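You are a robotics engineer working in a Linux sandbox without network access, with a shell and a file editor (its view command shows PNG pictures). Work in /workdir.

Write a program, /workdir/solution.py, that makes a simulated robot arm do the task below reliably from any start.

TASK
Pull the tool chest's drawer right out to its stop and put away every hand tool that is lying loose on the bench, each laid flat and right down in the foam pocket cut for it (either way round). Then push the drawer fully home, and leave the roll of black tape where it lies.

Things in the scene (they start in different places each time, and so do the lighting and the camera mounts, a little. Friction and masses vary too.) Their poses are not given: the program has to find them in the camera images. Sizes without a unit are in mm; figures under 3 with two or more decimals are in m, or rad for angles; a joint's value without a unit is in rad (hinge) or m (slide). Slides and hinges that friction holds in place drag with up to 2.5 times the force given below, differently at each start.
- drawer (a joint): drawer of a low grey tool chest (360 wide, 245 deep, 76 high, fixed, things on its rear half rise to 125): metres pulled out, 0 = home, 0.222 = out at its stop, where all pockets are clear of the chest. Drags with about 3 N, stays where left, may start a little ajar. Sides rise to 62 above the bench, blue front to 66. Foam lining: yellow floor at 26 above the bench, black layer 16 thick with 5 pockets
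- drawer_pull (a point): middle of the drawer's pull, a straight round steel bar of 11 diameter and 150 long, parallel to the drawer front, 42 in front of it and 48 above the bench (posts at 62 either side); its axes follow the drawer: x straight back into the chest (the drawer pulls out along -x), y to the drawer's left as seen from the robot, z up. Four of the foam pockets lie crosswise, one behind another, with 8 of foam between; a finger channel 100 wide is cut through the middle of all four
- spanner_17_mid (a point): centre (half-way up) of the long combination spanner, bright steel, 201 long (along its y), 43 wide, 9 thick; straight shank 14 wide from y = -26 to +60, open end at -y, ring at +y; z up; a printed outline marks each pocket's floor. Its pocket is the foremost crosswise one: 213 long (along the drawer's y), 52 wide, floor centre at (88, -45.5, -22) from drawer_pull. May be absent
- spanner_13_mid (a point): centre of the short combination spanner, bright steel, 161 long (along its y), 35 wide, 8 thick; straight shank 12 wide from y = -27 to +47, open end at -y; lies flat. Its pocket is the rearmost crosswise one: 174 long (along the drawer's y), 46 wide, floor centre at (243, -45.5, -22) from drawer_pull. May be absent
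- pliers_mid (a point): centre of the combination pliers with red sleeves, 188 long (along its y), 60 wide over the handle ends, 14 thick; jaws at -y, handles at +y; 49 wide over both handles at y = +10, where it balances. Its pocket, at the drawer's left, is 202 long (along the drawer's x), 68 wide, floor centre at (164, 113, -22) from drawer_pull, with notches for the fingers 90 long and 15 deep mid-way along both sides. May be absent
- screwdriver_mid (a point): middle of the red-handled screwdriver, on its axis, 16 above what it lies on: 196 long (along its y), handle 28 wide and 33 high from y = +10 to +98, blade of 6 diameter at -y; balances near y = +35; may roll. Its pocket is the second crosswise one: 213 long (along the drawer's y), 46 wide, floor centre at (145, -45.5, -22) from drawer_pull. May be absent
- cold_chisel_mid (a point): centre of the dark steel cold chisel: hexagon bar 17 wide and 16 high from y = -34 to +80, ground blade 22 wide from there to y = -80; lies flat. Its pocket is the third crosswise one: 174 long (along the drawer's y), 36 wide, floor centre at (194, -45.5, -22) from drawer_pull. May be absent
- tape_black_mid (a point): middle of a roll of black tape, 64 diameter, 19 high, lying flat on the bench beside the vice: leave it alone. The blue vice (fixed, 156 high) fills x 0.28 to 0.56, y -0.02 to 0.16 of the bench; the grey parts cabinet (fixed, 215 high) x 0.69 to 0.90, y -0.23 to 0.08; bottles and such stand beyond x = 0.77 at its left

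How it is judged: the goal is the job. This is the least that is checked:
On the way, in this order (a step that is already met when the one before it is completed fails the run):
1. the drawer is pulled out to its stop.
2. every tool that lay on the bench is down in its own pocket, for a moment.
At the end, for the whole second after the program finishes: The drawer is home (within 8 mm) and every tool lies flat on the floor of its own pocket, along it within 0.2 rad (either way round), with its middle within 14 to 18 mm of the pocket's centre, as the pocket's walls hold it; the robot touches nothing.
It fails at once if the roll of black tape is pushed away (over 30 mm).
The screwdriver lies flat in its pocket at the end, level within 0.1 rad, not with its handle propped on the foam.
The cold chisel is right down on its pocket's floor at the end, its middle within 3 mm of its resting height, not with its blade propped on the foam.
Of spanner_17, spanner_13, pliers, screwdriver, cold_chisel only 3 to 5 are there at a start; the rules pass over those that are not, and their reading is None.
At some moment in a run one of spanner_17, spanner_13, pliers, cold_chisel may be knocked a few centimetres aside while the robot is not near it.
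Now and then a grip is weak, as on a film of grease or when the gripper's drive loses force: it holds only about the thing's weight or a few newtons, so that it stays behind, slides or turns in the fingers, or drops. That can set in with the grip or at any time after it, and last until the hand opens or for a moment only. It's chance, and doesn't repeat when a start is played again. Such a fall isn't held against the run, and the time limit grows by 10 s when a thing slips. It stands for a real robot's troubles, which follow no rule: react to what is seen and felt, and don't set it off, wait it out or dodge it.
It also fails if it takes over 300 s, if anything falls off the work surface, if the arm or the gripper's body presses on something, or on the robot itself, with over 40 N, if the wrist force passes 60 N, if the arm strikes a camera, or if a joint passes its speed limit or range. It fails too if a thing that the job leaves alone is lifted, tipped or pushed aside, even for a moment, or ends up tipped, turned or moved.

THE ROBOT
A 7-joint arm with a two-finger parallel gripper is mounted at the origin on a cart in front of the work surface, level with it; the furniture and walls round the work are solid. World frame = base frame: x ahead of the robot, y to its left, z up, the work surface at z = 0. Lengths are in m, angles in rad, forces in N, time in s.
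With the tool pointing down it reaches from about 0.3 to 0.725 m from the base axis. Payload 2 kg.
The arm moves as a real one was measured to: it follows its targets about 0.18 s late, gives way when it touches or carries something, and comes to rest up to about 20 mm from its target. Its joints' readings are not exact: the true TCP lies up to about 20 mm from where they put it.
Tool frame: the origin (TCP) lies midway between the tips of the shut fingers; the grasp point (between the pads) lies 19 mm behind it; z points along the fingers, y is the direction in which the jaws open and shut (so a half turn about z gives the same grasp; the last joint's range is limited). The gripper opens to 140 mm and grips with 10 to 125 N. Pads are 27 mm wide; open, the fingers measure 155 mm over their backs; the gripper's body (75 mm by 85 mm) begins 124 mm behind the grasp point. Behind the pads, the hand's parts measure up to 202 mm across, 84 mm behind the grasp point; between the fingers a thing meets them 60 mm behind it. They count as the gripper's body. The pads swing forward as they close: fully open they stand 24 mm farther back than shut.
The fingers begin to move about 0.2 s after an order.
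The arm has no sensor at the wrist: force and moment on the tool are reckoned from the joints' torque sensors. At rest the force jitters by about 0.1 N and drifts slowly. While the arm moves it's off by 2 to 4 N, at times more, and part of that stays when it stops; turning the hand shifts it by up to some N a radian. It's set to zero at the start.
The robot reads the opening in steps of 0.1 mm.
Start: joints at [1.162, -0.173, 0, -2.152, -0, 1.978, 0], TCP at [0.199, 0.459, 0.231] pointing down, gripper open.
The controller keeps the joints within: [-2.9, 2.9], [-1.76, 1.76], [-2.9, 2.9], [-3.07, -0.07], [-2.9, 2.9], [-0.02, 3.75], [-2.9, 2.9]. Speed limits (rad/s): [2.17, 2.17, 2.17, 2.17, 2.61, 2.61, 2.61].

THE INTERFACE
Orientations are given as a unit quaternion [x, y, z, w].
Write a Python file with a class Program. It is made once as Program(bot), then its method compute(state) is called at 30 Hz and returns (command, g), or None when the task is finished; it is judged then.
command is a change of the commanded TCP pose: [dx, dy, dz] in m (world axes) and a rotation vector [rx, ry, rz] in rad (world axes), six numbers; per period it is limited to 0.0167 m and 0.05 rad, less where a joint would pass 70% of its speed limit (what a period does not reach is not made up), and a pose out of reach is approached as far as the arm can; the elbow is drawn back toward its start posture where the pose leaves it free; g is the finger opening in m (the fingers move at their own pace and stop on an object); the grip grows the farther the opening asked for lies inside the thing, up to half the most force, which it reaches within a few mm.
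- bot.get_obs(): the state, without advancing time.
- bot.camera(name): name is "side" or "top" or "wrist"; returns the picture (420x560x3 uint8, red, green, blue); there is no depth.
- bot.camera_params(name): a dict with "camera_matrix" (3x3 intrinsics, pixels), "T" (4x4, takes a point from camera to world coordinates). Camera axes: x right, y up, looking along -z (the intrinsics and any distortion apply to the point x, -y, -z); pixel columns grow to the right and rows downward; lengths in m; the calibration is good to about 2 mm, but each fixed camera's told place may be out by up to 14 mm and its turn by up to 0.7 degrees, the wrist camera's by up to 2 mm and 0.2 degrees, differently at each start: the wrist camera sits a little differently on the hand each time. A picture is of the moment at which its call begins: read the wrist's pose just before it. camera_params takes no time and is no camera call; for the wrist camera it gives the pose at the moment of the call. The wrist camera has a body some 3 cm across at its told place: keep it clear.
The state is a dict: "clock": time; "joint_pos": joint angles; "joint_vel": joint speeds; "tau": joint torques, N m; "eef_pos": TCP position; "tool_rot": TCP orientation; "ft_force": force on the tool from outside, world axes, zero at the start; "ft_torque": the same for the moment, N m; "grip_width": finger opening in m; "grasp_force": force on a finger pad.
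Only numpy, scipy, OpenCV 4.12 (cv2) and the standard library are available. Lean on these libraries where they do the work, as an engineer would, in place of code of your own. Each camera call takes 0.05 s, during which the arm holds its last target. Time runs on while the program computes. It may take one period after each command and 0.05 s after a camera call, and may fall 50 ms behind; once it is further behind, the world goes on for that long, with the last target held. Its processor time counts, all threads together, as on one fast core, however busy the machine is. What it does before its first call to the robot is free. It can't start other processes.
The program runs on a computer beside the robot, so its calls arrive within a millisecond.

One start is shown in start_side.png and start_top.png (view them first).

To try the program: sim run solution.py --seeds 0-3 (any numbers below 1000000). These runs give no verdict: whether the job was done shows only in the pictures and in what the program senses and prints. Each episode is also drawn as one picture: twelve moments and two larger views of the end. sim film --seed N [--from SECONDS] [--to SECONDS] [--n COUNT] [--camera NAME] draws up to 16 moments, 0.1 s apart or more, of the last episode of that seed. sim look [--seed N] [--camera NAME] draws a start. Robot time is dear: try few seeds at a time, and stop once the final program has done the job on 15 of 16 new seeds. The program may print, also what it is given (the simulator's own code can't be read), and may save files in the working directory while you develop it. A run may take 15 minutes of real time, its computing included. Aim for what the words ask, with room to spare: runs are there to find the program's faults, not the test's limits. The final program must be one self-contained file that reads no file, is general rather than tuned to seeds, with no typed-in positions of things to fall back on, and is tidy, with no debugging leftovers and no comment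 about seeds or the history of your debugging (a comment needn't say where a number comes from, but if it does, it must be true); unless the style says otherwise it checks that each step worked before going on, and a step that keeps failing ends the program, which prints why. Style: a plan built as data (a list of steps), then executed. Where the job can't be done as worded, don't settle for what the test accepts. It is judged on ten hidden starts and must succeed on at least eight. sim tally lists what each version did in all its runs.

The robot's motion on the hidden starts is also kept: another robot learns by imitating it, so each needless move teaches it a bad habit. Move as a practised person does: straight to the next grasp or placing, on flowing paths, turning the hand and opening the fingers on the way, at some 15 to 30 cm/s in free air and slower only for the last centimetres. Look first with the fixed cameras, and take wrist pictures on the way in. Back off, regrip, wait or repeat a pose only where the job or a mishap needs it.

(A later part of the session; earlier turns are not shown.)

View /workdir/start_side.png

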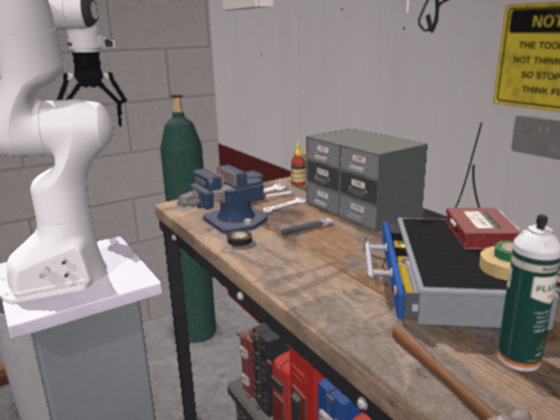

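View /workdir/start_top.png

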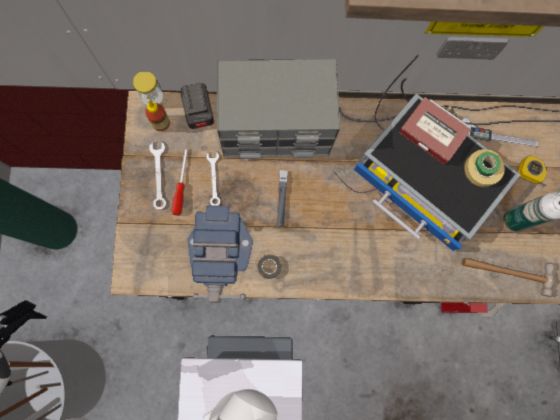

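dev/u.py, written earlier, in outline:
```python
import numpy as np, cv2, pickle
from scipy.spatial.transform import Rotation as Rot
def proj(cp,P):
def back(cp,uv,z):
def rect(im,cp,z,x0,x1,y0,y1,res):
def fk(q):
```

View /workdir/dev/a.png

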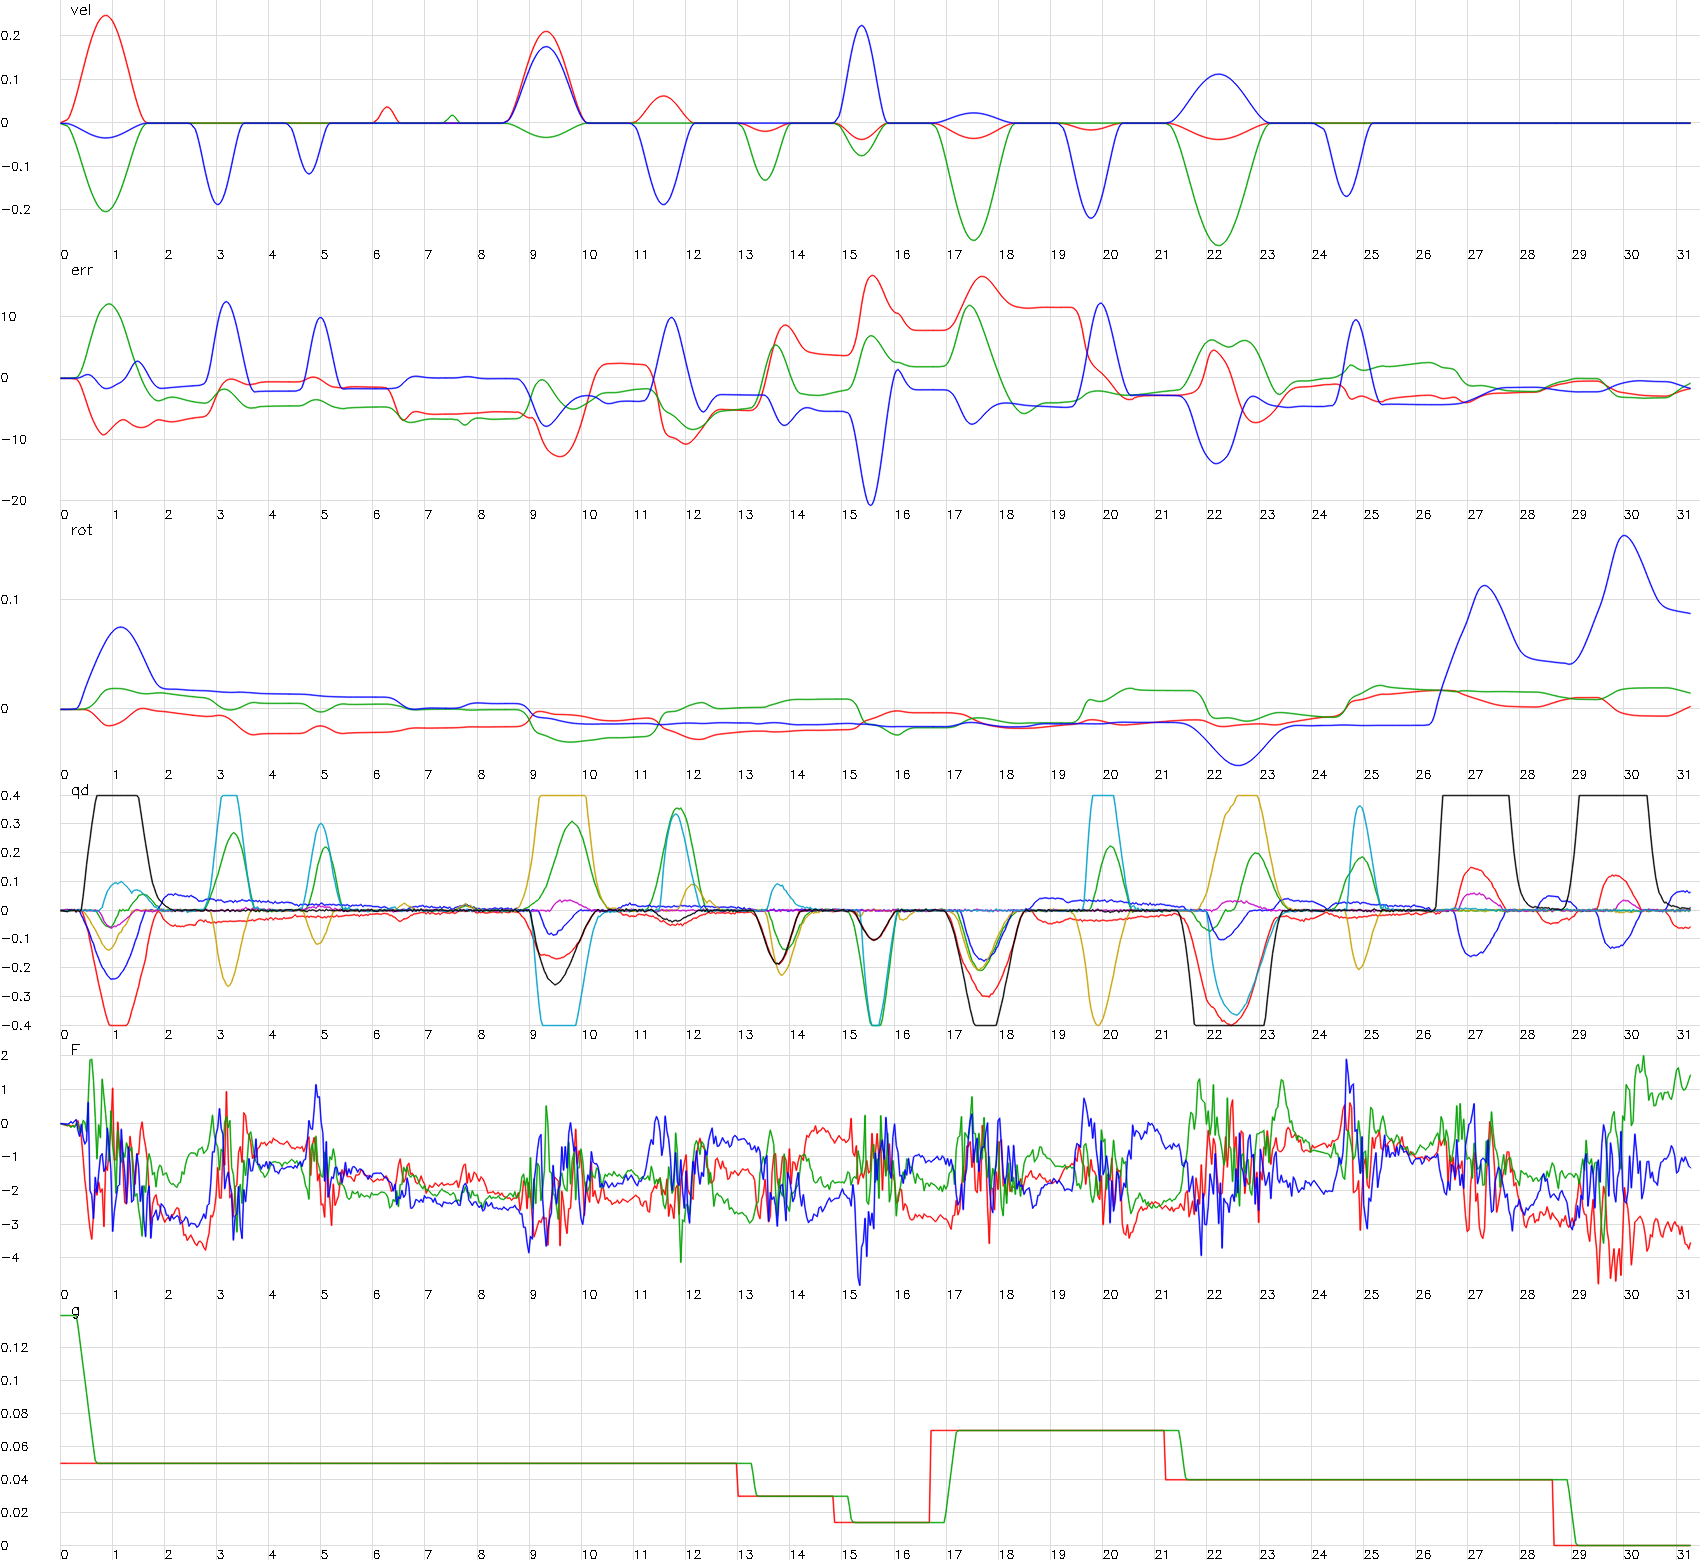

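```bash
cd /workdir/dev; python3 -c "
from u import *
log,ims=pickle.load(open('e1.pkl','rb'))
w=[i for i in ims if i[0]=='wrist']
o=[]
for k,z,cx,cy in [(1,.007,.41,.285),(3,.007,.41,.285),(0,.007,.41,.285),(6,.016,.655,.27),(7,.008,.645,.19),(9,.005,.64,.11),(10,.004,.58,-.07),(9,.004,.58,-.07)]:
  r=rect(w[k][1],w[k][2],z,cx-.125,cx+.125,cy-.05,cy+.05,.00025)[:1000,:400,::-1].copy()
  for i in range(0,1000,40):
    for j in range(0,400,40): cv2.circle(r,(j,i+20),1,(0,255,0),-1)
  o.append(r)
cv2.imwrite('a.png',np.vstack([np.hstack(o[:4]),np.hstack(o[4:])]))
o=[]
for k in (11,12,13,14):
  r=rect(w[k][1],w[k][2],.048,.43,.68,-.53,-.28,.0005)[:500,:500,::-1].copy()
  for i in range(0,500,20):
    for j in range(0,500,20): cv2.circle(r,(j,i),1,(0,255,0),-1)
  o.append(r)
cv2.imwrite('b.png',np.vstack([np.hstack(o[:2]),np.hstack(o[2:])]))
"
```

View /workdir/dev/a.png

View /workdir/dev/b.png

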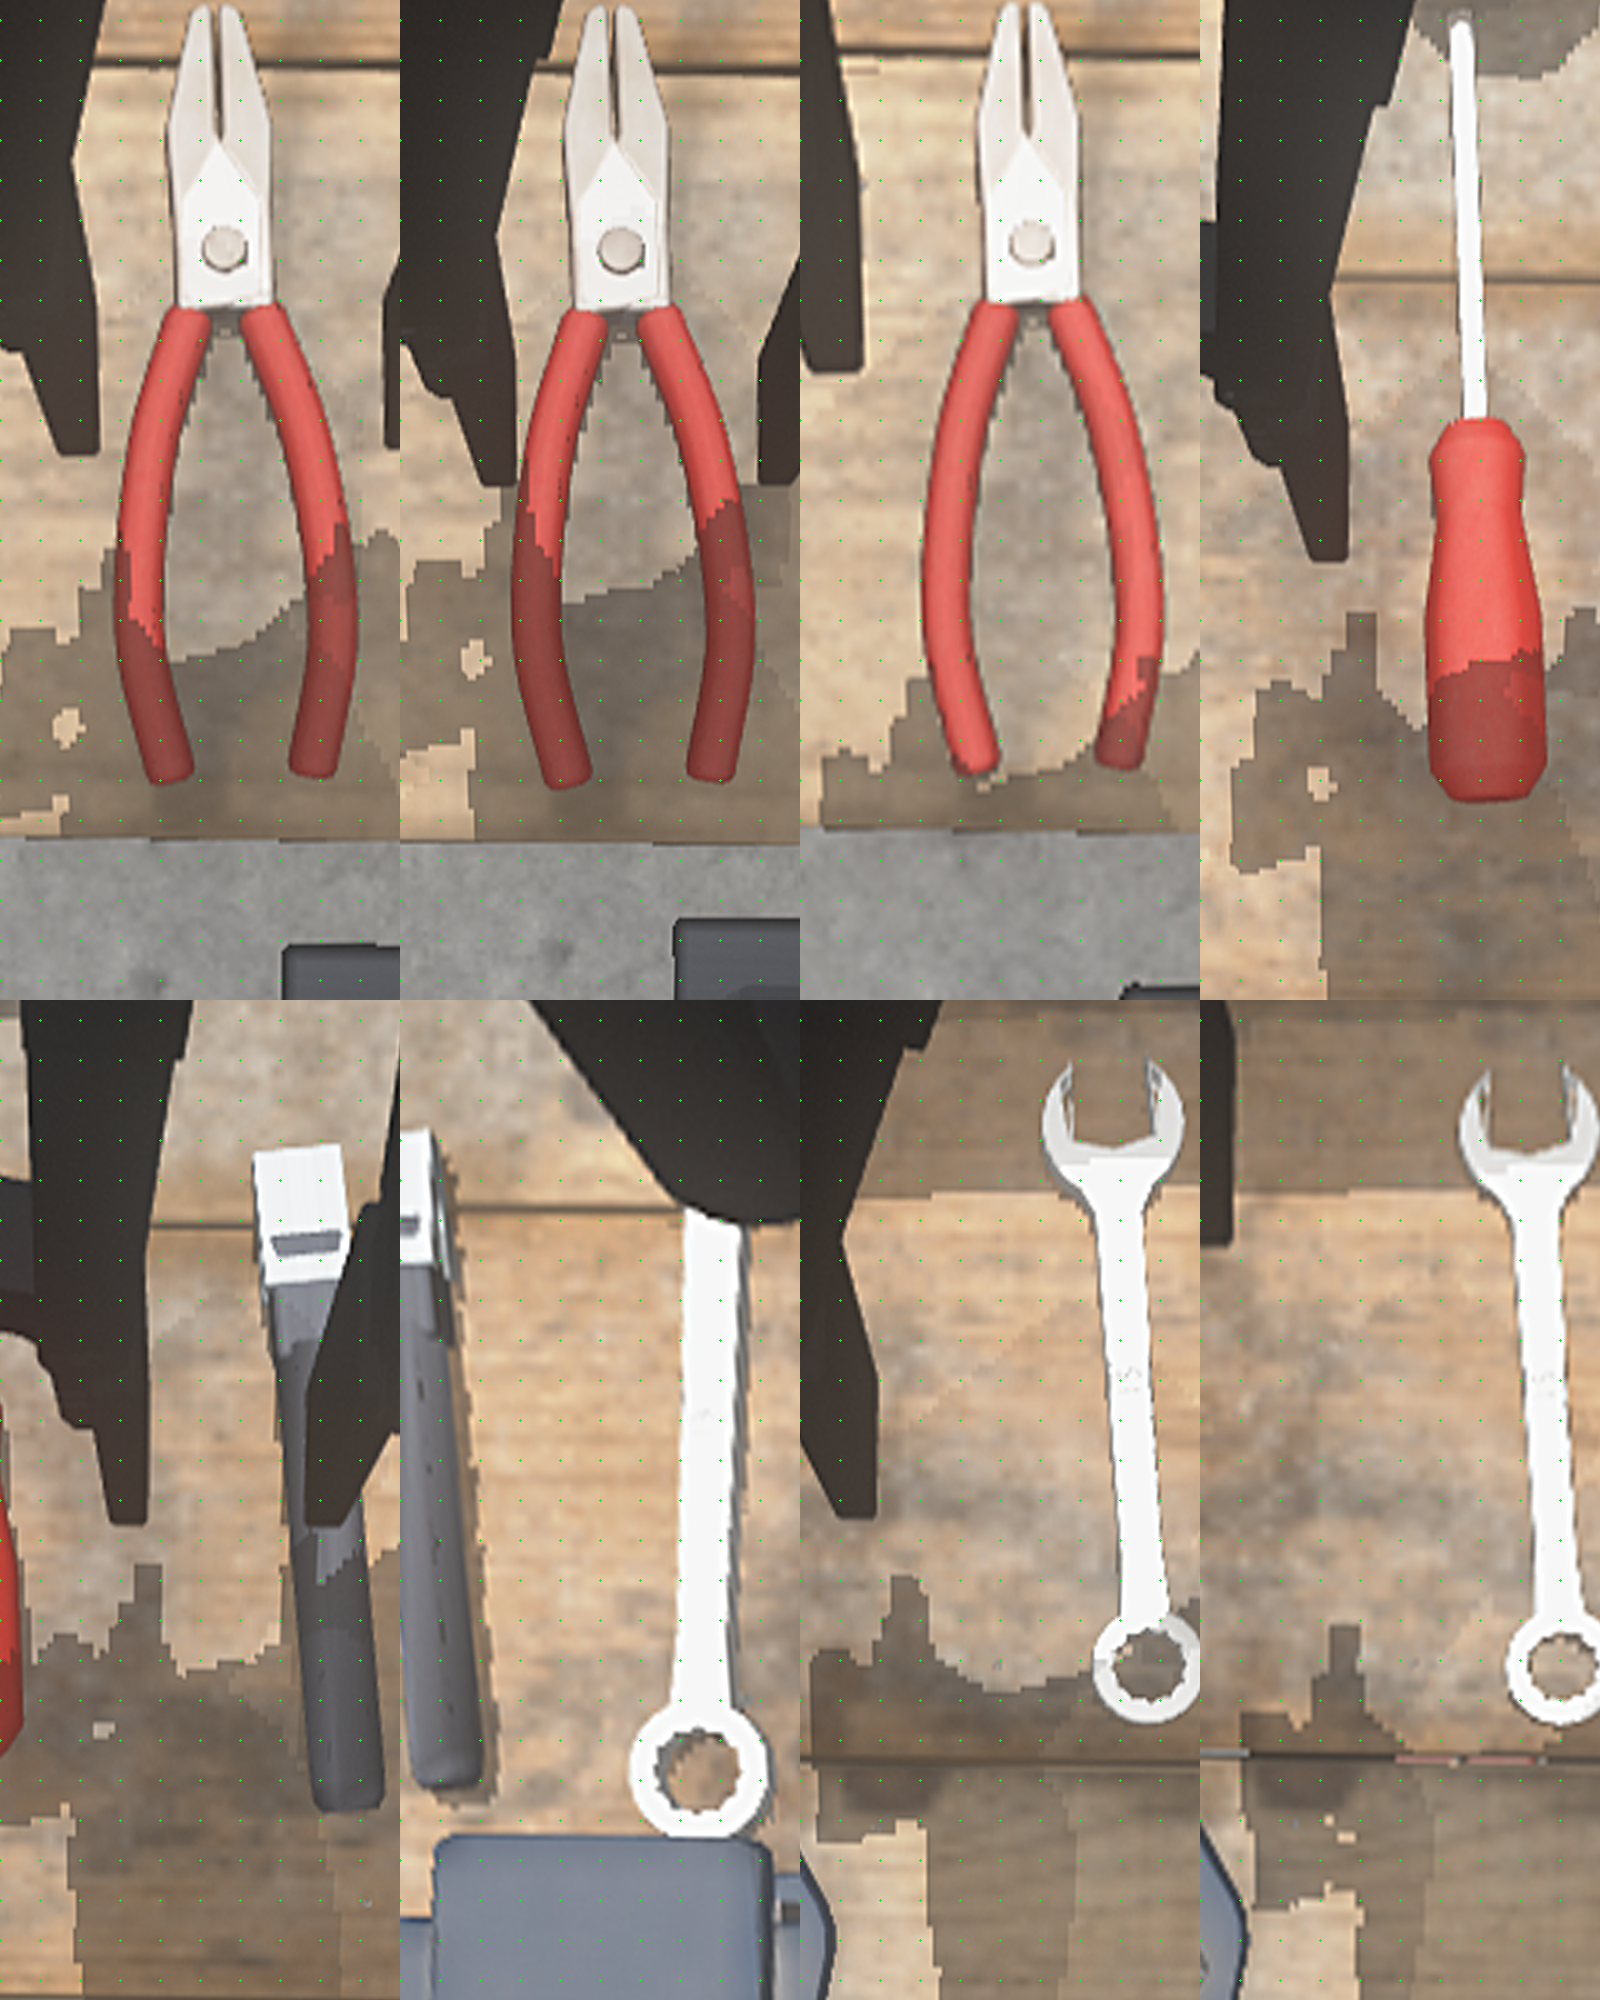

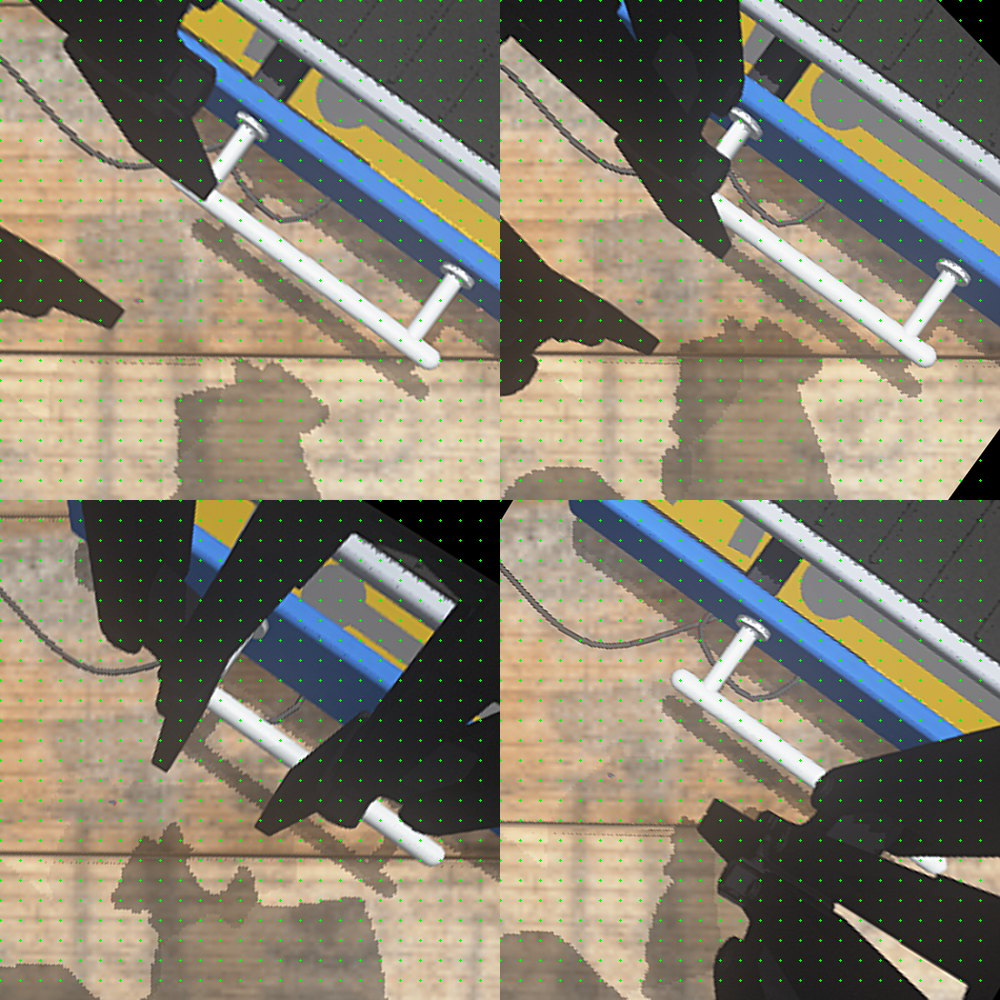

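```bash
cd /workdir; cat > dev/p2.py <<'E'
import numpy as np, pickle
from scipy.spatial.transform import Rotation as Rot
DT=1/30;LAG=.22
def down(yaw): return Rot.from_euler('z',yaw)*Rot.from_euler('x',np.pi)
class Program:
    def __init__(s,bot):
        s.bot=bot; s.log=[]; s.ims=[]; s.gen=None; s.g=0.14; s.seg=[]; s.trim=np.zeros(6); s.k=np.ones(6)
    def snap(s,n='wrist'):
        st=s.bot.get_obs(); cp=s.bot.camera_params(n); s.ims.append((n,s.bot.camera(n),cp,st))
    def ref(s,t):
        p=s.base.copy()
        for t0,T,d in s.seg:
            u=np.clip((t-t0)/T,0,1);p+=d*u**3*(10-15*u+6*u*u)
        return p
    def go(s,p,T,hold=0.6,g=None,snap=True):
        if g is not None: s.g=g
        s.seg.append((s.t,T,np.array(p)-s.ref(1e9)));t1=s.t+T+hold
        while s.t<t1: yield
        if snap: s.snap()
    def run(s):
        a=-.616;u=np.array([np.cos(a),np.sin(a),0,0]);v=np.array([-np.sin(a),np.cos(a),0,0]);Z=np.array([0,0,1,0]);P=np.array([.5417,-.4326,.06,a+np.pi/2])
        yield from s.go([.45,.1,.25,.6],1.8,-.9,g=.04,snap=False)
        yield from s.go(P+.1*Z,2.4,-.2)
        yield from s.go(P-.016*Z,1.2)
        yield from s.go(P-.016*Z,.3,.3,g=0)
        s.k[:]=0
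        s.seg.append((s.t,3.,-.22*u))
        while s.t<s.seg[-1][0]+3.3:
            if s.st['ft_force']@u[:3]>20: break
            yield
        s.base=s.ref(s.t-LAG);s.seg=[];s.g=.035
        for i in range(15): yield
        s.k[:]=1
        P=np.r_[s.st['eef_pos'][:2],.06,P[3]];print(P)
        yield from s.go(P+.06*Z,.8,g=.06)
        yield from s.go(P+.15*Z+.145*u,1.2,g=.14)
        yield from s.go(P+.06*Z+.145*u-.045*v,1.)
        yield from s.go(P+.02*Z+.243*u-.045*v,1.,g=.012)
        yield from s.go(P+.08*Z+.164*u+.113*v-[0,0,0,np.pi/2],1.8,g=.05)
        yield from s.go([.57,-.08,.18,.09],1.6,g=.036)
        s.snap('top');s.snap('side')
        yield from s.go([.584,-.078,.04,.09],1.2)
        s.k[2]=0
        s.seg.append((s.t,2.,-.05*Z))
        while s.t<s.seg[-1][0]+2.3:
            if s.st['ft_force'][2]>8: break
            yield
        s.base=s.ref(s.t-LAG);s.seg=[];print('touch',s.st['eef_pos'],s.base)
        yield from s.go(s.base,.3,.1)
        yield from s.go(s.base,.3,.4,g=0)
        s.k[2]=1
        yield from s.go(s.base+.04*Z,.6)
        yield from s.go(s.base+.12*Z,.6,0)
        yield from s.go(P+.03*Z+.243*u-.0455*v,2.)
        yield from s.go(P-.018*Z+.243*u-.0455*v,1.)
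        yield from s.go(P-.018*Z+.243*u-.0455*v,.3,.3,g=.028)
        yield from s.go(P+.06*Z+.243*u-.0455*v,.8,.3)
        s.snap('top')
        pickle.dump((s.log,s.ims),open('/workdir/dev/e2.pkl','wb'))
    def compute(s,st):
        s.st=st;dt=min(st['clock']-getattr(s,'t',0),.1);s.t=st['clock'];Rm=Rot.from_quat(st['tool_rot'])
        if s.gen is None:
            s.p=st['eef_pos'].copy();s.R=Rm;s.gen=s.run();m=Rm.as_matrix();s.base=np.r_[s.p,np.arctan2(m[1,0],m[0,0])]
        try: next(s.gen)
        except StopIteration: return None
        l=s.ref(s.t-LAG);e=np.r_[l[:3]-st['eef_pos'],(down(l[3])*Rm.inv()).as_rotvec()]
        s.trim+=2.2*dt*e*s.k
        w=s.ref(s.t+DT)
        dp=w[:3]+s.trim[:3]-s.p;dr=(Rot.from_rotvec(s.trim[3:])*down(w[3])*s.R.inv()).as_rotvec()
        dp*=min(1,.0166/(np.linalg.norm(dp)+1e-12));dr*=min(1,.049/(np.linalg.norm(dr)+1e-12))
        s.p=s.p+dp;s.R=Rot.from_rotvec(dr)*s.R
        s.log.append((st,w,e,s.trim.copy(),s.g))
        return np.r_[dp,dr],s.g
E
time sim run dev/p2.py --seeds 9; cd dev; python3 -c "
from u import *
log,ims=pickle.load(open('e2.pkl','rb'))
w=[i for i in ims if i[0]=='wrist']
I=[i[1][...,::-1] for i in ims][:21];print(len(ims));I+=[I[0]*0]*(21-len(I))
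cv2.imwrite('a.png',np.vstack([np.hstack(I[j:j+3]) for j in range(0,12,3)]))
cv2.imwrite('c.png',np.vstack([np.hstack(I[j:j+3]) for j in range(12,21,3)]))
t=np.array([l[0]['clock'] for l in log]);E=np.array([l[2] for l in log]);Tr=np.array([l[3] for l in log])
plot(t,[('vel',np.gradient([l[0]['eef_pos'] for l in log],t,axis=0)),('err',np.clip(E[:,:3]*1000,-10,10)),('rot',np.clip(E[:,3:],-.03,.03)),('trim',Tr[:,:3]*1000),('F',[l[0]['ft_force'] for l in log]),('g',[[l[4],l[0]['grip_width'],l[0]['grasp_force']/1000] for l in log])],'b.png')
"
```

View /workdir/dev/a.png

View /workdir/dev/c.png

View /workdir/dev/b.png

```text
seed 9: ran (33.95 s)
  peaks (forces smoothed over 0.04 s; joint_speed as a share of its limit): {'wrist_N': 15.79, 'joint_speed': 0.64}
  printed:
    [ 0.36998805 -0.30958529  0.06        0.95479633]
    touch [ 0.58068664 -0.07863668  0.01282804] [ 0.584      -0.078       0.00748031  0.09      ]
seed 9 drawn, picture: /workdir/pics/film_4_9.png
1 run
21

real	0m54.980s
user	0m0.027s
sys	0m0.010s
```

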